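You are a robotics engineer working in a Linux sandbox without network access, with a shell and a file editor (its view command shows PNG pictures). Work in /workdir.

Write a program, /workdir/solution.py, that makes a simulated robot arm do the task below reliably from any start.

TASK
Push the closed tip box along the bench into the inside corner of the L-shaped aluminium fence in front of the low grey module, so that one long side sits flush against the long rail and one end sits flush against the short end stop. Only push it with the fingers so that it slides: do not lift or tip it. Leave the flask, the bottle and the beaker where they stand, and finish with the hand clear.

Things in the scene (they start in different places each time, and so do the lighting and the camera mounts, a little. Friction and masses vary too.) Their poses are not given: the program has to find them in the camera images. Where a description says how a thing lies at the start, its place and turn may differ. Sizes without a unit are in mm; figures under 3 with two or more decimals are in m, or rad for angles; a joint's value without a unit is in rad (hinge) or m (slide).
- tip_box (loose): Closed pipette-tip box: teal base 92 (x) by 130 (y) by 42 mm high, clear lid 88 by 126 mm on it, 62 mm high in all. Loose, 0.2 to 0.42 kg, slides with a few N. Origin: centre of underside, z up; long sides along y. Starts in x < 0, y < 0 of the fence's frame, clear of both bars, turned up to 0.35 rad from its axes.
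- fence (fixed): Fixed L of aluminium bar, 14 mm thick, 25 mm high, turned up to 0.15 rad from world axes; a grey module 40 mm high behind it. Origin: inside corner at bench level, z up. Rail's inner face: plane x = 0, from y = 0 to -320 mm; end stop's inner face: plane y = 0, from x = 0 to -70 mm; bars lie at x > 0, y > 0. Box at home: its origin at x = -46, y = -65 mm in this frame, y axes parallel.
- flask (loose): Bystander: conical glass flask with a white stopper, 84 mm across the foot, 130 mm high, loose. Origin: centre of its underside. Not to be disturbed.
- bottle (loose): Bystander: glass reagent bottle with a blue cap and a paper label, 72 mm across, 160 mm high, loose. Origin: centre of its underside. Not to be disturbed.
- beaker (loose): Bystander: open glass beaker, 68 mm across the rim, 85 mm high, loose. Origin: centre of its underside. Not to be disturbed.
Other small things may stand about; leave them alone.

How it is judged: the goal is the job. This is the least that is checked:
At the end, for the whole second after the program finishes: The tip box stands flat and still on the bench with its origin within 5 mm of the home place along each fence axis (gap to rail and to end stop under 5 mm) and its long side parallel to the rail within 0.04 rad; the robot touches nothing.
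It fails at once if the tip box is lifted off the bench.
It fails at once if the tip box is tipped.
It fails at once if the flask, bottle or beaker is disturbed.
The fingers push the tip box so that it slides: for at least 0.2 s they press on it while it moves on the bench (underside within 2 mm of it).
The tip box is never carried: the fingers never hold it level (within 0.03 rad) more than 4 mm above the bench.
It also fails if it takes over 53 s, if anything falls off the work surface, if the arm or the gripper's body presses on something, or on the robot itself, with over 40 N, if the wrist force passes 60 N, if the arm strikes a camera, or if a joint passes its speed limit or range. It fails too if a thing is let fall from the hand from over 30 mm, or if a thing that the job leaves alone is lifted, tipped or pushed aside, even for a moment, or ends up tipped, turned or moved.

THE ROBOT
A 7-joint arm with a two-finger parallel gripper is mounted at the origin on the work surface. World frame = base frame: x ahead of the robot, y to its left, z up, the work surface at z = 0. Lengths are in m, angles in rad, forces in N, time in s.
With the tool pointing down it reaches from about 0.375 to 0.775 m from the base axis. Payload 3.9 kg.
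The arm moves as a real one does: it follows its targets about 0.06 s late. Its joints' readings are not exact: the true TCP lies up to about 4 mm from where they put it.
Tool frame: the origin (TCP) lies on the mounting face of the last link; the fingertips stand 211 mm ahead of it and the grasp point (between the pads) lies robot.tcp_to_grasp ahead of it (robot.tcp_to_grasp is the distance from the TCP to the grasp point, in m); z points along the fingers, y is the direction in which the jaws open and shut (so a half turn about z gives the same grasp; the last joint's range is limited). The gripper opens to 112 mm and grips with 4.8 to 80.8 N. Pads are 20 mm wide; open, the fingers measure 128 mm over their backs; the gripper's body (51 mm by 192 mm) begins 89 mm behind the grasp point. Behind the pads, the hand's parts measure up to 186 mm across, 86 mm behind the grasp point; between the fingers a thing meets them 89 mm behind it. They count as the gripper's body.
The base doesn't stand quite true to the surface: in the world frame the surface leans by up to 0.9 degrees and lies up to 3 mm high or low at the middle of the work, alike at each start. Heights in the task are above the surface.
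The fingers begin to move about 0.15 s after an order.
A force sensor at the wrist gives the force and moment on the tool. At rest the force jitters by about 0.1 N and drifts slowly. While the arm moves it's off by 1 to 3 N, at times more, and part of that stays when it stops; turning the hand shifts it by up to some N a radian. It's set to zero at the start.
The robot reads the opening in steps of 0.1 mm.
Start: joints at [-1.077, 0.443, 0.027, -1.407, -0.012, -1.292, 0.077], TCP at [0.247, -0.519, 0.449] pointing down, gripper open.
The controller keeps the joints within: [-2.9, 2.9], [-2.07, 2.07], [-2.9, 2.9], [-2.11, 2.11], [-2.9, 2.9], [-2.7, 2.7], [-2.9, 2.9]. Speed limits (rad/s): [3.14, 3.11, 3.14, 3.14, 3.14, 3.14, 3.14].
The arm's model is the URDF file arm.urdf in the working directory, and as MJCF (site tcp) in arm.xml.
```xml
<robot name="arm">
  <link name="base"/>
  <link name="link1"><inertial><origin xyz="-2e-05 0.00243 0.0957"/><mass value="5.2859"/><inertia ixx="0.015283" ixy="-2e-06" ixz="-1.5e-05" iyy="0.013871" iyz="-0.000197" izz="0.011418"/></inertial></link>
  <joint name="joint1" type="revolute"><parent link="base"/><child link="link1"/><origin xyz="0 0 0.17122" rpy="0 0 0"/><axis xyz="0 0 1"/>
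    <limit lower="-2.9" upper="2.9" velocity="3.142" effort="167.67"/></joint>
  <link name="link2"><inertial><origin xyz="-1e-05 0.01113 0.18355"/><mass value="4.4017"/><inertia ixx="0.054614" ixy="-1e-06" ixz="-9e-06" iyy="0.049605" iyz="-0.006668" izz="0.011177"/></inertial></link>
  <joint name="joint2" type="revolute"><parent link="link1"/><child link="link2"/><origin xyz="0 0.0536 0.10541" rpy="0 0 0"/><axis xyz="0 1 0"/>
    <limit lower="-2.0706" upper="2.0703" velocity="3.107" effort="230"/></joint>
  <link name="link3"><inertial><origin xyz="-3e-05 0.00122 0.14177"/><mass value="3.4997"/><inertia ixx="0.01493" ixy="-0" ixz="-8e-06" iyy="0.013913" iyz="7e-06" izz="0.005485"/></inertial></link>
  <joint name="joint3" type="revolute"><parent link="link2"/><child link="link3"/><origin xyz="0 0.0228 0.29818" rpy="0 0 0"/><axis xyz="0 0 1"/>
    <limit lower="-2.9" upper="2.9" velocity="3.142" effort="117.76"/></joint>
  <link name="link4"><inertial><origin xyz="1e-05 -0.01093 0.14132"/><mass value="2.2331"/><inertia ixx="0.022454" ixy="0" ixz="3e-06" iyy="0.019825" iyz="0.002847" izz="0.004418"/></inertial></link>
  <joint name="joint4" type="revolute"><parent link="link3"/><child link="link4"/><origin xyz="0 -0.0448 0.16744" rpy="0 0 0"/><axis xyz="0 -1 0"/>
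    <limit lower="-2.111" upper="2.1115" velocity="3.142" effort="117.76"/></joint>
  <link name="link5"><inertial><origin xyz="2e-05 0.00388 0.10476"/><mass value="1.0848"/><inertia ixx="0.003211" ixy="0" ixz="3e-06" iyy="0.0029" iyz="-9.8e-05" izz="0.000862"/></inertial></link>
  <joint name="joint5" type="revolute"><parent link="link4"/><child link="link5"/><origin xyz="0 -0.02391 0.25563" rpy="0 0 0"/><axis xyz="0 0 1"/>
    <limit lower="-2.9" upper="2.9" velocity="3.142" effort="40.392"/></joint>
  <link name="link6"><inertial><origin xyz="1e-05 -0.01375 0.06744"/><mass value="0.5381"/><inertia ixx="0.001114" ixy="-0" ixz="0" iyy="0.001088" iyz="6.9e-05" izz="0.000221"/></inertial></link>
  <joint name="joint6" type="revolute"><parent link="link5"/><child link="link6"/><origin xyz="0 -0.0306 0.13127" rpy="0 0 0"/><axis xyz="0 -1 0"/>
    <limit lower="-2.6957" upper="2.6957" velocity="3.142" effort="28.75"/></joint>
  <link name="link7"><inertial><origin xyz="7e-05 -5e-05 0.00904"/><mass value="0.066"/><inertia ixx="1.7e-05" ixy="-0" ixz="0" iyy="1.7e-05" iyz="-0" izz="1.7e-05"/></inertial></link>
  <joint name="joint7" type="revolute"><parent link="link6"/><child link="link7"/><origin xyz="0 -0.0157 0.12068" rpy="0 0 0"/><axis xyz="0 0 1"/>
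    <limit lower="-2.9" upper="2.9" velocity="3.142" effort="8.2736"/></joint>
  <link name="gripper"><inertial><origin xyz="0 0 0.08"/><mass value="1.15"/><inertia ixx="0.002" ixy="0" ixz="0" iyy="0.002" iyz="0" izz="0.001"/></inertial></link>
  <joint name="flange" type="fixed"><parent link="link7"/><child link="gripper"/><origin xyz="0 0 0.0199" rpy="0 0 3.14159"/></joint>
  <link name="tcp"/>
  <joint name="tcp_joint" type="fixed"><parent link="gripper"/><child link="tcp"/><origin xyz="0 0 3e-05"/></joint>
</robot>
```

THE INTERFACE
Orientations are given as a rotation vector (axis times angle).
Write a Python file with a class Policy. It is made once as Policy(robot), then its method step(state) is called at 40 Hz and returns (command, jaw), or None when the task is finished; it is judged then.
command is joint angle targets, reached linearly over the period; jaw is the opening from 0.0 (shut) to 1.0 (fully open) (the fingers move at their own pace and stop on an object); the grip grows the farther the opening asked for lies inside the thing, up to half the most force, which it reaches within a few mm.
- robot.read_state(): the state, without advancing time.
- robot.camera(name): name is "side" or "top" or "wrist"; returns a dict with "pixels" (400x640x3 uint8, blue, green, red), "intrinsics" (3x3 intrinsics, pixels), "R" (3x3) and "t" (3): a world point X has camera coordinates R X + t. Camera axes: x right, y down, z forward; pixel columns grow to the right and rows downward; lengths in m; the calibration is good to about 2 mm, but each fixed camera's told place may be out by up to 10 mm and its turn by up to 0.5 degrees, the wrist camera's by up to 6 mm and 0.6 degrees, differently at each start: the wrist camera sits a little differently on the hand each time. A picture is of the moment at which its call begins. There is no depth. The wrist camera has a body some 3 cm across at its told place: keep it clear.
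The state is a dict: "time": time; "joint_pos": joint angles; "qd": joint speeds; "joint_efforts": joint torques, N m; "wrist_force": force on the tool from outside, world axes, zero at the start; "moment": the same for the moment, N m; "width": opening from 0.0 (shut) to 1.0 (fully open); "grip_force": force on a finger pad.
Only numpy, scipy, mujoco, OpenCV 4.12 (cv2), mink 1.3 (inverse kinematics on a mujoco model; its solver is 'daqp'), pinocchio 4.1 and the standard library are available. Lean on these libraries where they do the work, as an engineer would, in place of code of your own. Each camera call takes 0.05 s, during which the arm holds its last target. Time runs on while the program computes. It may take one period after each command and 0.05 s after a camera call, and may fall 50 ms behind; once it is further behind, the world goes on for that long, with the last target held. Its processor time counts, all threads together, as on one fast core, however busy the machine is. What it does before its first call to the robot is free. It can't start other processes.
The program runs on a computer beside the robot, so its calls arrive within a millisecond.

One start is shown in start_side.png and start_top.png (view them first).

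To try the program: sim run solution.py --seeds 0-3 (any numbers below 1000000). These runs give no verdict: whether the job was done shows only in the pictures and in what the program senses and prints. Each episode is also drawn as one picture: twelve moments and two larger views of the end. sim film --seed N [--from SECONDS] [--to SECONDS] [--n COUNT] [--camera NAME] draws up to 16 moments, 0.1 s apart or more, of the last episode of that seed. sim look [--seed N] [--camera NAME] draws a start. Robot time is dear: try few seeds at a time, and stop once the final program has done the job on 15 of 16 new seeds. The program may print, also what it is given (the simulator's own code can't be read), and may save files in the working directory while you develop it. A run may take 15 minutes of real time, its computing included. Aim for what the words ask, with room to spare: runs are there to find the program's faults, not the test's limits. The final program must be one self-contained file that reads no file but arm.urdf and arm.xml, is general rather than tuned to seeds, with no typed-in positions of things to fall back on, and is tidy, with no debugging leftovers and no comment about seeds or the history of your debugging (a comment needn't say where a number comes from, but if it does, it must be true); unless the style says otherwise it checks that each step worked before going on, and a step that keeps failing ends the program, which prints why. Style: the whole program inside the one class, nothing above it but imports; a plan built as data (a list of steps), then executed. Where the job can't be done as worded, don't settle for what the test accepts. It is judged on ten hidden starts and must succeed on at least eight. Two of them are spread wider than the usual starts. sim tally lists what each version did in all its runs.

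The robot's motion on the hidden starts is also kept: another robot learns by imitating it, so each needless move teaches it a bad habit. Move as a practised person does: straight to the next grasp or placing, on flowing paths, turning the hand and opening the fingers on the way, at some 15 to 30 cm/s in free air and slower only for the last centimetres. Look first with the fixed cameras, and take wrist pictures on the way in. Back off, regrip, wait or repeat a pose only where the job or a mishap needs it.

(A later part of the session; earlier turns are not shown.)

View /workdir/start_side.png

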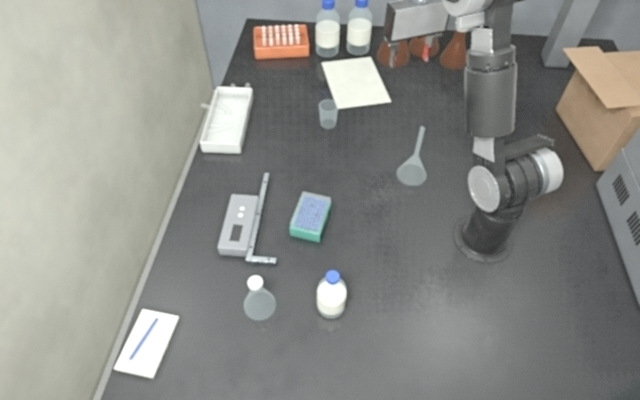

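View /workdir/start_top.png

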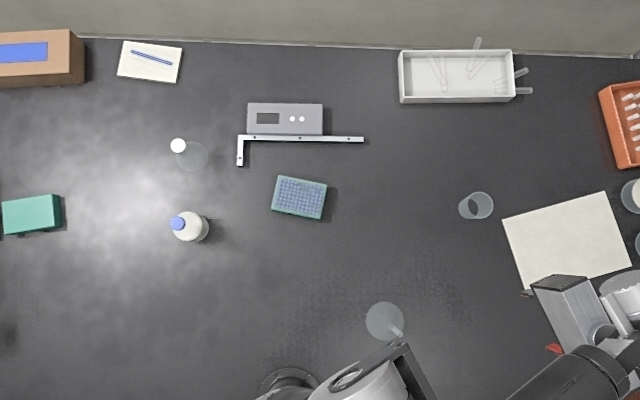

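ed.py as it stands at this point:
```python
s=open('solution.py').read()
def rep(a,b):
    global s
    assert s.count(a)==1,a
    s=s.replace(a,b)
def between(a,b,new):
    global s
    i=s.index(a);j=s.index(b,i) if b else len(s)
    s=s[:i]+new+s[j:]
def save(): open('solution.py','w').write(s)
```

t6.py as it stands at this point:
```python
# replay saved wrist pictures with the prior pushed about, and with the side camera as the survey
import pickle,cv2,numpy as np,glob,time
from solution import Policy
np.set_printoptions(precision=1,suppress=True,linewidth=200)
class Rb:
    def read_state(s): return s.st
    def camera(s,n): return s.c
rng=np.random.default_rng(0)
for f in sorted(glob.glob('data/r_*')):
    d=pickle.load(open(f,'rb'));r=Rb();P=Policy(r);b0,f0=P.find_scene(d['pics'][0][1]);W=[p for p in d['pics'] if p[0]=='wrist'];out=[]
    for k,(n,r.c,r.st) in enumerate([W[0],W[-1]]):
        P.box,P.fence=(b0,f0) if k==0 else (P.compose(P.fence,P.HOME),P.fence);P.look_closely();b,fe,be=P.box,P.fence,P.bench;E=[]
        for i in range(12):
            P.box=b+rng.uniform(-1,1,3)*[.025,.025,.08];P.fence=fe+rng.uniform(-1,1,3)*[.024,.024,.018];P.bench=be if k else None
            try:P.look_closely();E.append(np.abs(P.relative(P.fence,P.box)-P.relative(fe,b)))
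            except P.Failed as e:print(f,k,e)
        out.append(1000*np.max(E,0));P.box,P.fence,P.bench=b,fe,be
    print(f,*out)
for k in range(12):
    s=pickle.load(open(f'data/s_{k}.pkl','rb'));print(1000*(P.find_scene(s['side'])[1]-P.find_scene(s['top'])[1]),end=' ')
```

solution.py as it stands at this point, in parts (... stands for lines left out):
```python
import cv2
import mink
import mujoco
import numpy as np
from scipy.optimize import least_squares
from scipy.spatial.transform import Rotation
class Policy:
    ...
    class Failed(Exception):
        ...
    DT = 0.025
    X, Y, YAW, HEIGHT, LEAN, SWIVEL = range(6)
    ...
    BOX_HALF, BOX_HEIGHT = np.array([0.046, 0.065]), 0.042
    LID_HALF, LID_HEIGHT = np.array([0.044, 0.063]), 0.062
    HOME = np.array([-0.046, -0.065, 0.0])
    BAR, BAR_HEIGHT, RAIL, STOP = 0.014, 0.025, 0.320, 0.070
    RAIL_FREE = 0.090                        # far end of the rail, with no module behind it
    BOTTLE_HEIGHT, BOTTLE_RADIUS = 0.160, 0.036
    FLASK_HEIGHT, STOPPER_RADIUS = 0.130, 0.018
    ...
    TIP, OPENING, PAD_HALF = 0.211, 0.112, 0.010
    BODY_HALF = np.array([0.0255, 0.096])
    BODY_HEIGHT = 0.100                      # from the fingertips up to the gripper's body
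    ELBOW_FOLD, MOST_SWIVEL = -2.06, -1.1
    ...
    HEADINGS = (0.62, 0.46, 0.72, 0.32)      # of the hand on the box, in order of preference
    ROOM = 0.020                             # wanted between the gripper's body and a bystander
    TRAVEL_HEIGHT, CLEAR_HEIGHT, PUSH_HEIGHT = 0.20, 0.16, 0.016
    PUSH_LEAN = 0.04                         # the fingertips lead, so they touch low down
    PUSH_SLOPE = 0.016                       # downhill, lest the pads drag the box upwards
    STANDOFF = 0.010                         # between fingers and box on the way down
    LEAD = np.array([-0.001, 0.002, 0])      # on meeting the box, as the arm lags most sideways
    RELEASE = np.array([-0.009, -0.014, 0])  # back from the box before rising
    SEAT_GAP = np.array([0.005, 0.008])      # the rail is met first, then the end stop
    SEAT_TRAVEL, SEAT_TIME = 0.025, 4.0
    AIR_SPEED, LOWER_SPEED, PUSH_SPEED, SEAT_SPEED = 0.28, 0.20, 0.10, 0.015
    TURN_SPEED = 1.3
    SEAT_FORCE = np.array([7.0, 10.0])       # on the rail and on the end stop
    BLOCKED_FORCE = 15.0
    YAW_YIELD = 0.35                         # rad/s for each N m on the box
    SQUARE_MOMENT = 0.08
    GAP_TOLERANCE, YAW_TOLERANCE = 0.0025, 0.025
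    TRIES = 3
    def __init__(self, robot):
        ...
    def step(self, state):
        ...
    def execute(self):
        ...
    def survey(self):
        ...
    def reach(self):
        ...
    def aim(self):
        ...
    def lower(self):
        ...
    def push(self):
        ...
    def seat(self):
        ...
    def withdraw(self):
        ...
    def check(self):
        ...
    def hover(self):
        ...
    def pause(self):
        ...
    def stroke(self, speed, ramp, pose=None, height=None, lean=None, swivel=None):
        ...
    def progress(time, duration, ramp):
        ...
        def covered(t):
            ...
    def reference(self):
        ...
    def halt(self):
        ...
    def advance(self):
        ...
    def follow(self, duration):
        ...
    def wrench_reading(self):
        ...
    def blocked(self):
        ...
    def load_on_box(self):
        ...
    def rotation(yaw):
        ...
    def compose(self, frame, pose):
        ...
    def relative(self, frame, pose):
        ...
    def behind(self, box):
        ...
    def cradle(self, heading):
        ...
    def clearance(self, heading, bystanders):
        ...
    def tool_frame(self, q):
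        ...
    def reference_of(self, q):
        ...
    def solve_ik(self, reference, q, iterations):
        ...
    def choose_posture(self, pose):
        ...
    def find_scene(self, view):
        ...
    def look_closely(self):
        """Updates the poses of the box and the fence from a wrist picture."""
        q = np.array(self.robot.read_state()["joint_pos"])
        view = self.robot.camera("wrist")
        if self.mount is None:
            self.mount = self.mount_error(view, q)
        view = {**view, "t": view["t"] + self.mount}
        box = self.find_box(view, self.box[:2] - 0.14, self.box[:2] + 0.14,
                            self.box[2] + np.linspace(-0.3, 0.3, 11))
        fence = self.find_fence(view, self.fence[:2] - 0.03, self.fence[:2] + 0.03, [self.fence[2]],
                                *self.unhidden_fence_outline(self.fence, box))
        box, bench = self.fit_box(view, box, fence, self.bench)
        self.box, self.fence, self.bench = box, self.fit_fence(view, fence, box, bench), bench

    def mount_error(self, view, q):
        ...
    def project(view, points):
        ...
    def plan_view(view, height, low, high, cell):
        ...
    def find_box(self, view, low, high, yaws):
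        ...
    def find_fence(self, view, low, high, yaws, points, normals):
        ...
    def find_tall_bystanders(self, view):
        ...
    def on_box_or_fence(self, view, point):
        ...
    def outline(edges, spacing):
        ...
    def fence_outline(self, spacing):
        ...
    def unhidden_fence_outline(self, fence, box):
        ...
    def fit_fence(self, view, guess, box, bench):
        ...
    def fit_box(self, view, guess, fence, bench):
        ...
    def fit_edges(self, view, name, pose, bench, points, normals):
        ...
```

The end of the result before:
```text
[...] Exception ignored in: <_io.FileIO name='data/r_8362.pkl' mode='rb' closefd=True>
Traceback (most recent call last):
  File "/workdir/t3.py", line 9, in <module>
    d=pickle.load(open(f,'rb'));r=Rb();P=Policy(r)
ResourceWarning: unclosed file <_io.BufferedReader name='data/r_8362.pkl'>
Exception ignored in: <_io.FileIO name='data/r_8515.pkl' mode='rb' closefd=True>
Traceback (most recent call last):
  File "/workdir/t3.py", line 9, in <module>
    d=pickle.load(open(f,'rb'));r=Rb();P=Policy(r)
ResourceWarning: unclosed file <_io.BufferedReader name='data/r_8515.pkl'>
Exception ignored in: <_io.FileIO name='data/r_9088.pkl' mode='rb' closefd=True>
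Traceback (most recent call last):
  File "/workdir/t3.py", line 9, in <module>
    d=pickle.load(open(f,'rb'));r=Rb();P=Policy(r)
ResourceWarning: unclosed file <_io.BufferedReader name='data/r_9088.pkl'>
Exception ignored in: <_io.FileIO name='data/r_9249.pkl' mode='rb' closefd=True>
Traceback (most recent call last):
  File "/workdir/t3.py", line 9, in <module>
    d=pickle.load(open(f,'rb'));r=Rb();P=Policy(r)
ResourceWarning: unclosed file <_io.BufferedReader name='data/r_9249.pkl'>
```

```bash
cd /workdir; export OMP_NUM_THREADS=1 OPENBLAS_NUM_THREADS=1
python - <<'E'
from ed import *
rep("""        fence = self.find_fence(view, self.fence[:2] - 0.03, self.fence[:2] + 0.03, [self.fence[2]],
                                *self.unhidden_fence_outline(self.fence, box))
""","""        fence = self.fence
        if self.bench is None:  # first look: the fixed camera misplaces box and fence alike
            fence = fence + np.r_[box[:2] - self.box[:2], 0]
        fence = self.find_fence(view, fence[:2] - 0.0125, fence[:2] + 0.015,
                                fence[2] + np.linspace(-0.02, 0.02, 5), *self.unhidden_fence_outline(fence, box))
""")
save()
E
python - <<'E'
s=open('/workdir/t6.py').read()
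s=s.replace("P.box=b+rng.uniform(-1,1,3)*[.025,.025,.08];P.fence=fe+rng.uniform(-1,1,3)*[.024,.024,.018]","c=rng.uniform(-1,1,3)*[.025,.025,0];P.box=b+c+rng.uniform(-1,1,3)*[0,0,.08];P.fence=fe+c*(1-k)+rng.uniform(-1,1,3)*([.006,.008,.012] if k else [.009,.011,.022])").replace("range(12):\n            ","range(30):\n            ")
open('/workdir/t6.py','w').write(s[:s.index("for k in range(12):\n    s=")])
E
python t6.py; python t3.py | grep wrist | cut -c1-75
```

```text
data/r_4245.pkl [0.1 0.1 0.6] [0.1 0.1 1.1]
data/r_4330.pkl [0.1 0.1 0.7] [0.1 0.1 1.8]
data/r_4726.pkl [0.4 0.3 1.4] [0.1 0.1 1. ]
data/r_5306.pkl [0.  0.1 0.5] [0.1 0.1 1.9]
data/r_5473.pkl [0.1 0.3 0.9] [0.1 0.1 1.6]
data/r_6008.pkl [0.1 0.1 0.9] [0.1 0.1 1.3]
data/r_6198.pkl [0.1 0.1 0.5] [0.1 0.1 0.8]
data/r_6684.pkl [0.1 0.1 0.6] [0.1 0.1 1. ]
data/r_7703.pkl [0.1 0.  0.7] [0.1 0.1 1.3]
data/r_8362.pkl [0.1 0.1 0.6] [0.1 0.1 0.9]
data/r_8515.pkl [0.  0.2 0.9] [0.1 0.1 0.6]
data/r_9088.pkl [0.1 0.1 0.8] [0.1 0.1 1.7]
data/r_9249.pkl [0.1 0.1 0.9] [0.4 0.1 4. ]
   wrist [ 0.0106 -0.0157  0.0084] rel err [-2.8  2.7  7.7] bench -0.0027 m
   wrist [ 0.0131 -0.0149  0.0006] rel err [-0.4  1.  -3.8] bench -0.0027 m
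   wrist [ 0.0081 -0.0012  0.002 ] rel err [-1.5  2.7  3.5] bench -0.0034 m
   wrist [0.0069 0.0006 0.0018] rel err [ 0.3  0.6 -7.6] bench -0.0034 moun
   wrist [ 0.0154 -0.004   0.0085] rel err [ 1.8  3.5 15.2] bench -0.0007 m
   wrist [ 0.0177 -0.0013 -0.0028] rel err [-0.1  1.4 -6.4] bench -0.0007 m
   wrist [-0.0009 -0.0009  0.0087] rel err [ -1.5   7.1 -13.8] bench -0.003
   wrist [-0.0003  0.0013  0.0051] rel err [-0.2  0.4 -6.4] bench -0.0032 m
   wrist [ 0.0176 -0.0034  0.0029] rel err [-0.7  5.6 11. ] bench -0.0052 m
   wrist [ 0.0181  0.0009 -0.0049] rel err [-0.6  0.6 -6.8] bench -0.0052 m
   wrist [0.0012 0.0011 0.0064] rel err [ 0.4 -0.2 22.3] bench 0.0006 mount
   wrist [0.0023 0.0025 0.0043] rel err [ 0.3  0.7 -6. ] bench 0.0006 mount
   wrist [0.0048 0.0045 0.0037] rel err [-0.5 -2.6 -0.4] bench -0.0003 moun
   wrist [ 0.006   0.0025 -0.0029] rel err [-0.4  1.1 -2.3] bench -0.0003 m
   wrist [-0.004  -0.0019  0.0116] rel err [ 2.8  0.7 10.8] bench -0.0019 m
   wrist [-0.0023 -0.002   0.0073] rel err [ -0.8   0.2 -12.5] bench -0.001
   wrist [-0.0029 -0.0075  0.0003] rel err [  1.5   0.8 -16.1] bench -0.001
   wrist [-0.0036 -0.0059 -0.0022] rel err [ 0.1  0.7 -8.6] bench -0.0012 m
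   wrist [0.0105 0.0057 0.0138] rel err [-2.3  0.5 -2.9] bench -0.0005 moun
   wrist [0.0121 0.0069 0.0124] rel err [-0.   0.6 -7. ] bench -0.0005 moun
   wrist [0.0054 0.0006 0.0079] rel err [ -1.1   3.9 -15.1] bench 0.0002 mo
   wrist [0.008  0.0028 0.0026] rel err [ 0.3  1.  -9.3] bench 0.0002 mount
   wrist [ 0.008  -0.0036  0.0119] rel err [  0.3   0.5 -28.1] bench 0.0001
   wrist [ 0.0085 -0.0028  0.0132] rel err [  0.6   0.9 -12.5] bench 0.0001
   wrist [ 0.0031 -0.0016  0.0058] rel err [ 3.8  8.3 -8.7] bench -0.0019 m
   wrist [0.002  0.0018 0.01  ] rel err [  1.5   1.2 -17. ] bench -0.0019 m
```

```bash
cd /workdir; md5sum solution.py; sim run solution.py --seeds 5008 | grep -v drawn; sim run solution.py --seeds 7000-7007 | tee f1.txt | grep -v -e drawn -e printed; sim run solution.py --seeds 7008-7015 | tee f2.txt | grep -v -e drawn -e printed
python - <<'E'
import cv2,numpy as np,re
F=re.findall(r'/workdir/pics/\S+png',open('f1.txt').read()+open('f2.txt').read())
I=[cv2.imread(f) for f in F]
W=[cv2.resize(i[735:975,200:540],None,fx=1.4,fy=1.4,interpolation=cv2.INTER_CUBIC) for i in I]
cv2.imwrite('m.png',np.vstack([np.hstack(W[i:i+4]) for i in range(0,16,4)]))
S=[cv2.resize(np.hstack([i[40:200,60:220],i[490:650,960:1120]]),None,fx=1.5,fy=1.5,interpolation=cv2.INTER_CUBIC) for i in I]
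cv2.imwrite('m2.png',np.vstack([np.hstack(S[i:i+4]) for i in range(0,16,4)]))
E
```

View /workdir/m.png

View /workdir/m2.png

```text
c5904a4ff18afea26dd6dcb97991f8b9  solution.py
seed 5008: ran (9.22 s)
  peaks (forces smoothed over 0.04 s; joint_speed as a share of its limit): {'wrist_N': 12.76, 'joint_speed': 0.19}
  printed:
    The box is at home: gaps of 0.4 mm to the rail and -0.6 mm to the end stop, turned -0.008 rad.
1 run
seed 7000: ran (8.95 s)
  peaks (forces smoothed over 0.04 s; joint_speed as a share of its limit): {'wrist_N': 13.94, 'joint_speed': 0.31}
    The box is at home: gaps of -0.8 mm to the rail and -1.6 mm to the end stop, turned -0.010 rad.
seed 7001: ran (9.15 s)
  peaks (forces smoothed over 0.04 s; joint_speed as a share of its limit): {'wrist_N': 12.62, 'joint_speed': 0.2}
    The box is at home: gaps of -0.1 mm to the rail and -0.5 mm to the end stop, turned -0.007 rad.
seed 7002: ran (8.75 s)
  peaks (forces smoothed over 0.04 s; joint_speed as a share of its limit): {'wrist_N': 10.92, 'joint_speed': 0.25}
    The box is at home: gaps of -0.6 mm to the rail and -0.6 mm to the end stop, turned -0.007 rad.
seed 7003: ran (8.85 s)
  peaks (forces smoothed over 0.04 s; joint_speed as a share of its limit): {'wrist_N': 13.87, 'joint_speed': 0.28}
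    The box is at home: gaps of 0.5 mm to the rail and -0.4 mm to the end stop, turned -0.008 rad.
seed 7004: ran (8.42 s, 0.07 s of it while the program computed)
  peaks (forces smoothed over 0.04 s; joint_speed as a share of its limit): {'wrist_N': 12.41, 'joint_speed': 0.21}
    The box is at home: gaps of 0.5 mm to the rail and -0.4 mm to the end stop, turned -0.001 rad.
seed 7005: ran (8.72 s)
  peaks (forces smoothed over 0.04 s; joint_speed as a share of its limit): {'wrist_N': 11.15, 'joint_speed': 0.24}
    The box is at home: gaps of -0.4 mm to the rail and -0.8 mm to the end stop, turned -0.005 rad.
seed 7006: ran (8.87 s)
  peaks (forces smoothed over 0.04 s; joint_speed as a share of its limit): {'wrist_N': 15.31, 'joint_speed': 0.25}
    The box is at home: gaps of -0.7 mm to the rail and -1.9 mm to the end stop, turned -0.006 rad.
seed 7007: ran (9.12 s, 0.05 s of it while the program computed)
  peaks (forces smoothed over 0.04 s; joint_speed as a share of its limit): {'wrist_N': 13.07, 'joint_speed': 0.2}
    The box is at home: gaps of 0.1 mm to the rail and -1.0 mm to the end stop, turned -0.006 rad.
8 run
seed 7008: ran (9.18 s, 0.06 s of it while the program computed)
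  peaks (forces smoothed over 0.04 s; joint_speed as a share of its limit): {'wrist_N': 12.53, 'joint_speed': 0.21}
    The box is at home: gaps of -1.1 mm to the rail and -1.0 mm to the end stop, turned -0.013 rad.
seed 7009: ran (9.26 s, 0.06 s of it while the program computed)
  peaks (forces smoothed over 0.04 s; joint_speed as a share of its limit): {'wrist_N': 13.06, 'joint_speed': 0.23}
    The box is at home: gaps of -0.2 mm to the rail and -0.9 mm to the end stop, turned -0.007 rad.
seed 7010: ran (8.7 s, 0.05 s of it while the program computed)
  peaks (forces smoothed over 0.04 s; joint_speed as a share of its limit): {'wrist_N': 13.61, 'joint_speed': 0.24}
    The box is at home: gaps of -0.9 mm to the rail and -1.6 mm to the end stop, turned -0.006 rad.
seed 7011: ran (8.84 s, 0.07 s of it while the program computed)
  peaks (forces smoothed over 0.04 s; joint_speed as a share of its limit): {'wrist_N': 12.48, 'joint_speed': 0.19}
    The box is at home: gaps of -4.1 mm to the rail and -0.8 mm to the end stop, turned -0.025 rad.
seed 7012: ran (9.22 s, 0.05 s of it while the program computed)
  peaks (forces smoothed over 0.04 s; joint_speed as a share of its limit): {'wrist_N': 12.79, 'joint_speed': 0.19}
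    The box is at home: gaps of 0.1 mm to the rail and -0.7 mm to the end stop, turned -0.005 rad.
seed 7013: ran (9.07 s, 0.07 s of it while the program computed)
  peaks (forces smoothed over 0.04 s; joint_speed as a share of its limit): {'wrist_N': 12.4, 'joint_speed': 0.19}
    The box is at home: gaps of -0.0 mm to the rail and -0.7 mm to the end stop, turned -0.010 rad.
seed 7014: ran (9.16 s, 0.13 s of it while the program computed)
  peaks (forces smoothed over 0.04 s; joint_speed as a share of its limit): {'wrist_N': 14.18, 'joint_speed': 0.27}
    The box is at home: gaps of -0.5 mm to the rail and -0.8 mm to the end stop, turned -0.009 rad.
seed 7015: ran (8.5 s)
  peaks (forces smoothed over 0.04 s; joint_speed as a share of its limit): {'wrist_N': 13.74, 'joint_speed': 0.26}
    The box is at home: gaps of 0.1 mm to the rail and -0.3 mm to the end stop, turned -0.004 rad.
8 run
```

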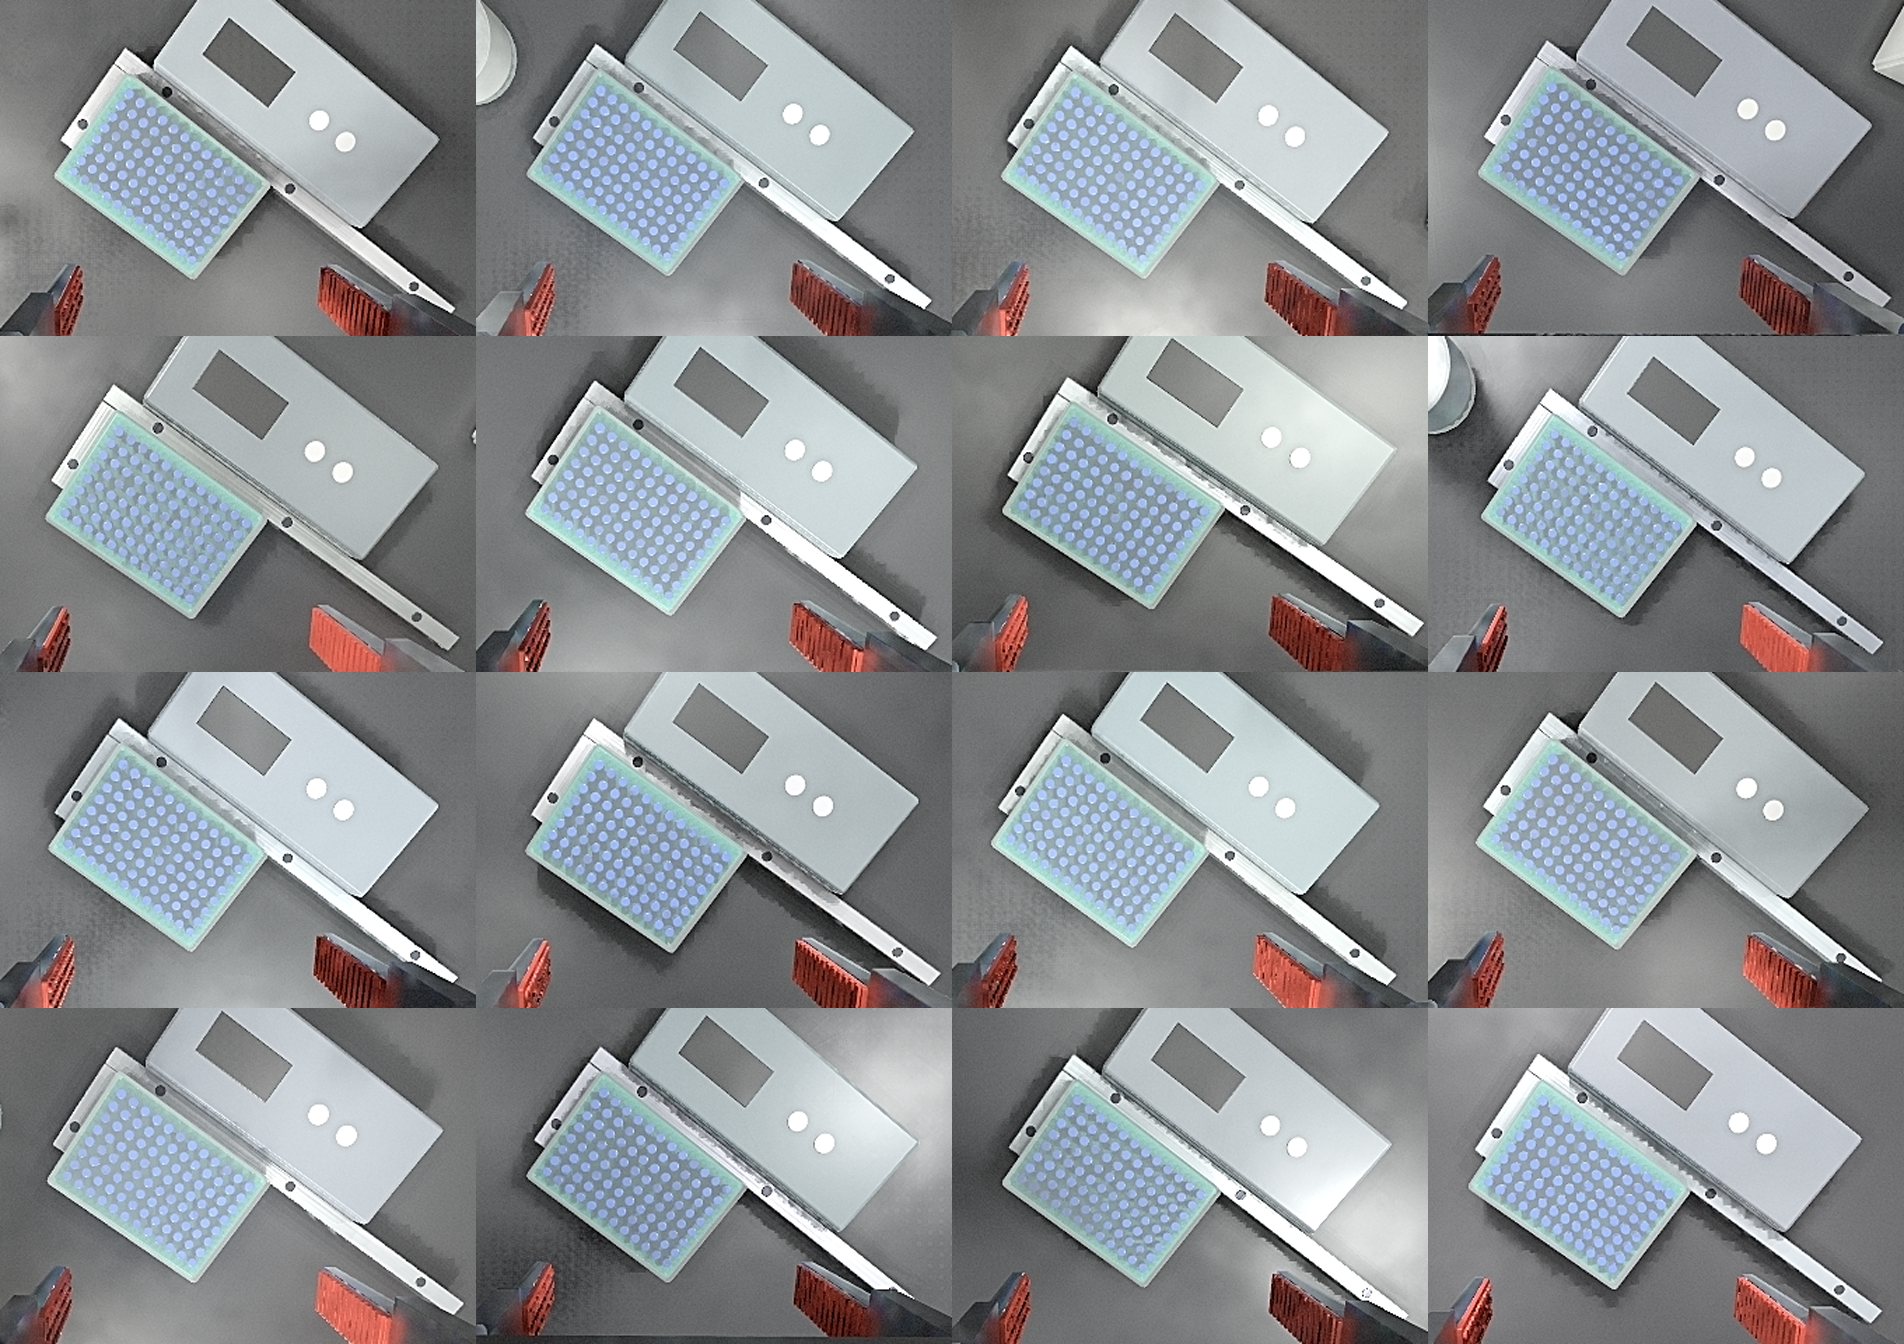

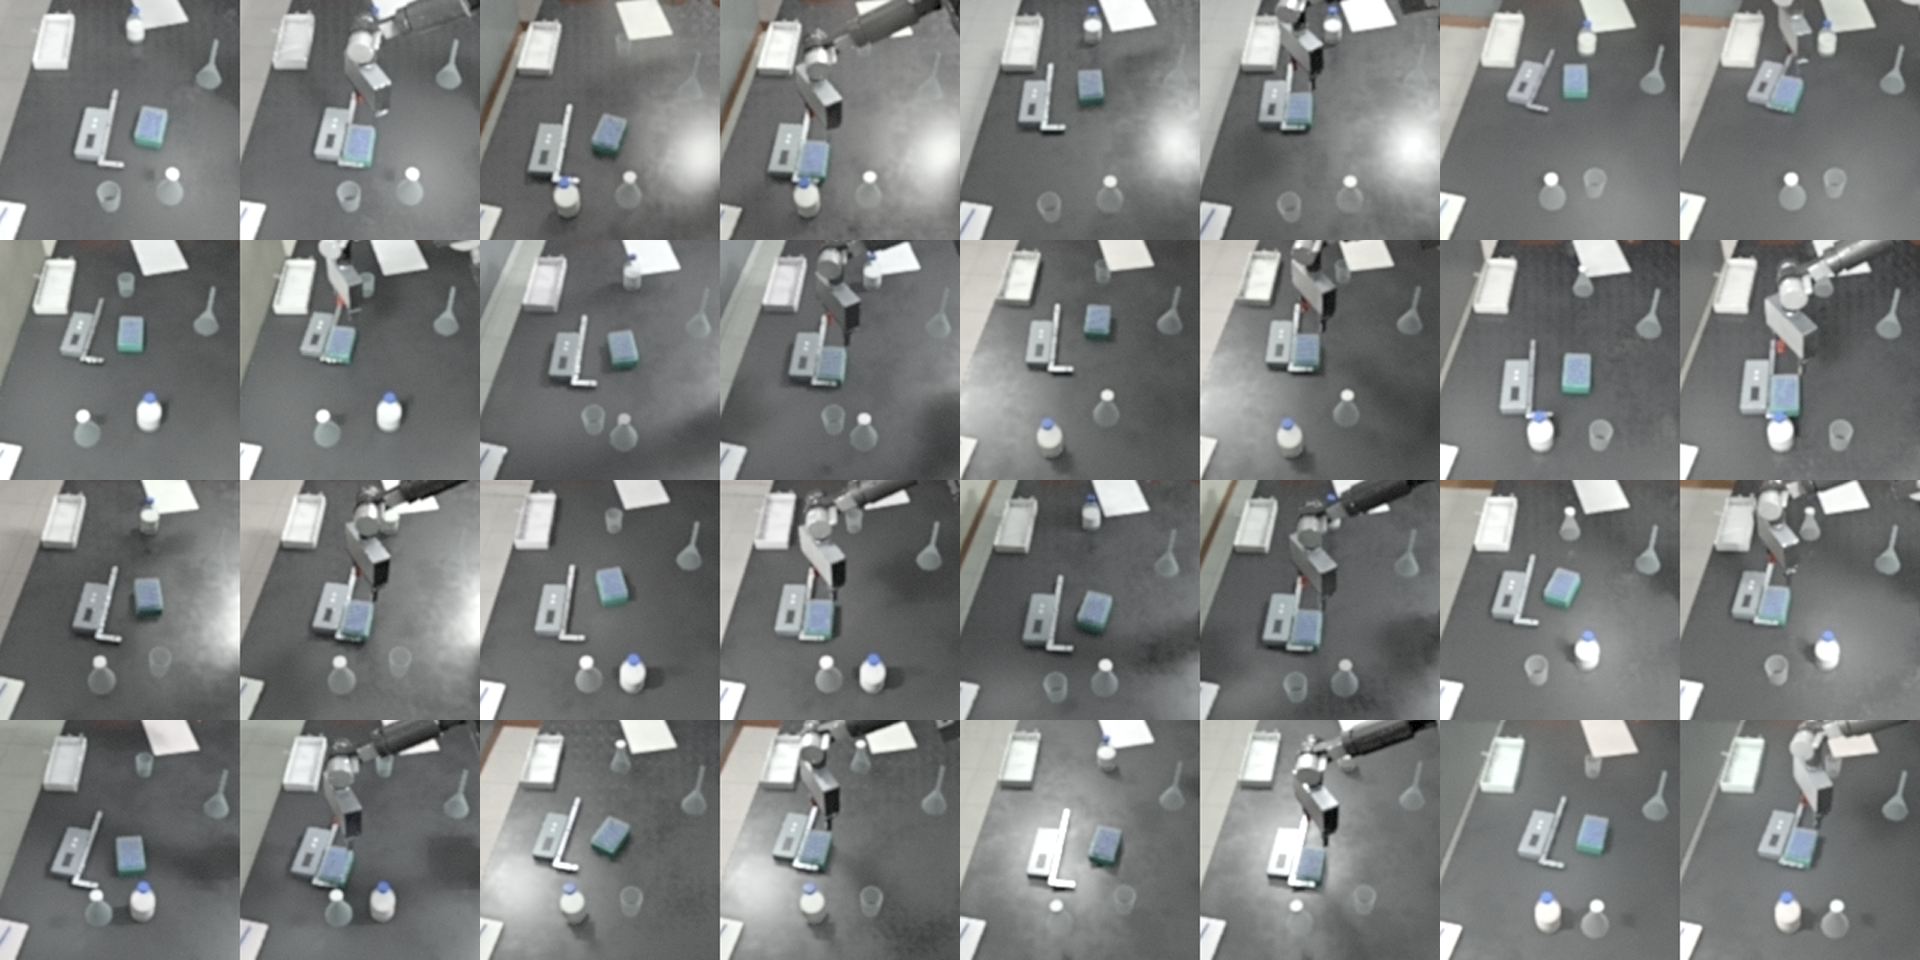

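```bash
cd /workdir; rm -rf dev*.py hook.py probe.py ed.py t.py t[2-6].py tr.py rect.py m*.png f1.txt f2.txt looks data __pycache__; md5sum solution.py; grep -nEi "dbg|seed|phase|pickle|open\(" solution.py; sed -n 1,10p solution.py; wc -l solution.py; sim tally | tail -25; ls
```

```text
c5904a4ff18afea26dd6dcb97991f8b9  solution.py
import cv2
import mink
import mujoco
import numpy as np
from scipy.optimize import least_squares
from scipy.spatial.transform import Rotation


class Policy:
    """Pushes the tip box into the corner of the fence in one diagonal stroke.
565 solution.py
version 1, probe.py: 12 runs, on seeds 0-11; peak wrist force 0 N, highest fall 0 mm, largest shift of a thing to be left alone 0 mm
version 2, dev.py: 4 runs, on seeds 0-2,11; peak wrist force 1 N, highest fall 0 mm, largest shift of a thing to be left alone 0 mm
version 3, dev.py: 2 runs, on seeds 0-1; peak wrist force 13 N, highest fall 0 mm, largest shift of a thing to be left alone 0 mm
version 4, dev.py: 4 runs, on seeds 0-2,11; peak wrist force 17 N, highest fall 0 mm, largest shift of a thing to be left alone 0 mm
version 5, dev.py: 7 runs, on seeds 2-3,160,164-167; peak wrist force 14 N, highest fall 0 mm, largest shift of a thing to be left alone 0 mm
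version 6, dev.py: 1 runs, on seeds 160; peak wrist force 12 N, highest fall 0 mm, largest shift of a thing to be left alone 0 mm
version 7, dev32.py: 2 runs, on seeds 164-165; peak wrist force 14 N, highest fall 0 mm, largest shift of a thing to be left alone 0 mm
version 8, dev72.py: 1 runs, on seeds 8; peak wrist force 13 N, highest fall 0 mm, largest shift of a thing to be left alone 0 mm
version 9, devlean.py: 1 runs, on seeds 11; peak wrist force 13 N, highest fall 0 mm, largest shift of a thing to be left alone 0 mm
version 10, solution.py: 16 runs, on seeds 5000-5015; peak wrist force 15 N, highest fall 0 mm, largest shift of a thing to be left alone 0 mm
version 11, dev.py: 2 runs, on seeds 5001,5008; peak wrist force 13 N, highest fall 0 mm, largest shift of a thing to be left alone 0 mm
version 12, solution.py as it stands: 17 runs, on seeds 5008,7000-7015; peak wrist force 15 N, highest fall 0 mm, largest shift of a thing to be left alone 0 mm
arm.urdf
arm.xml
pics
solution.py
start_side.png
start_top.png
```

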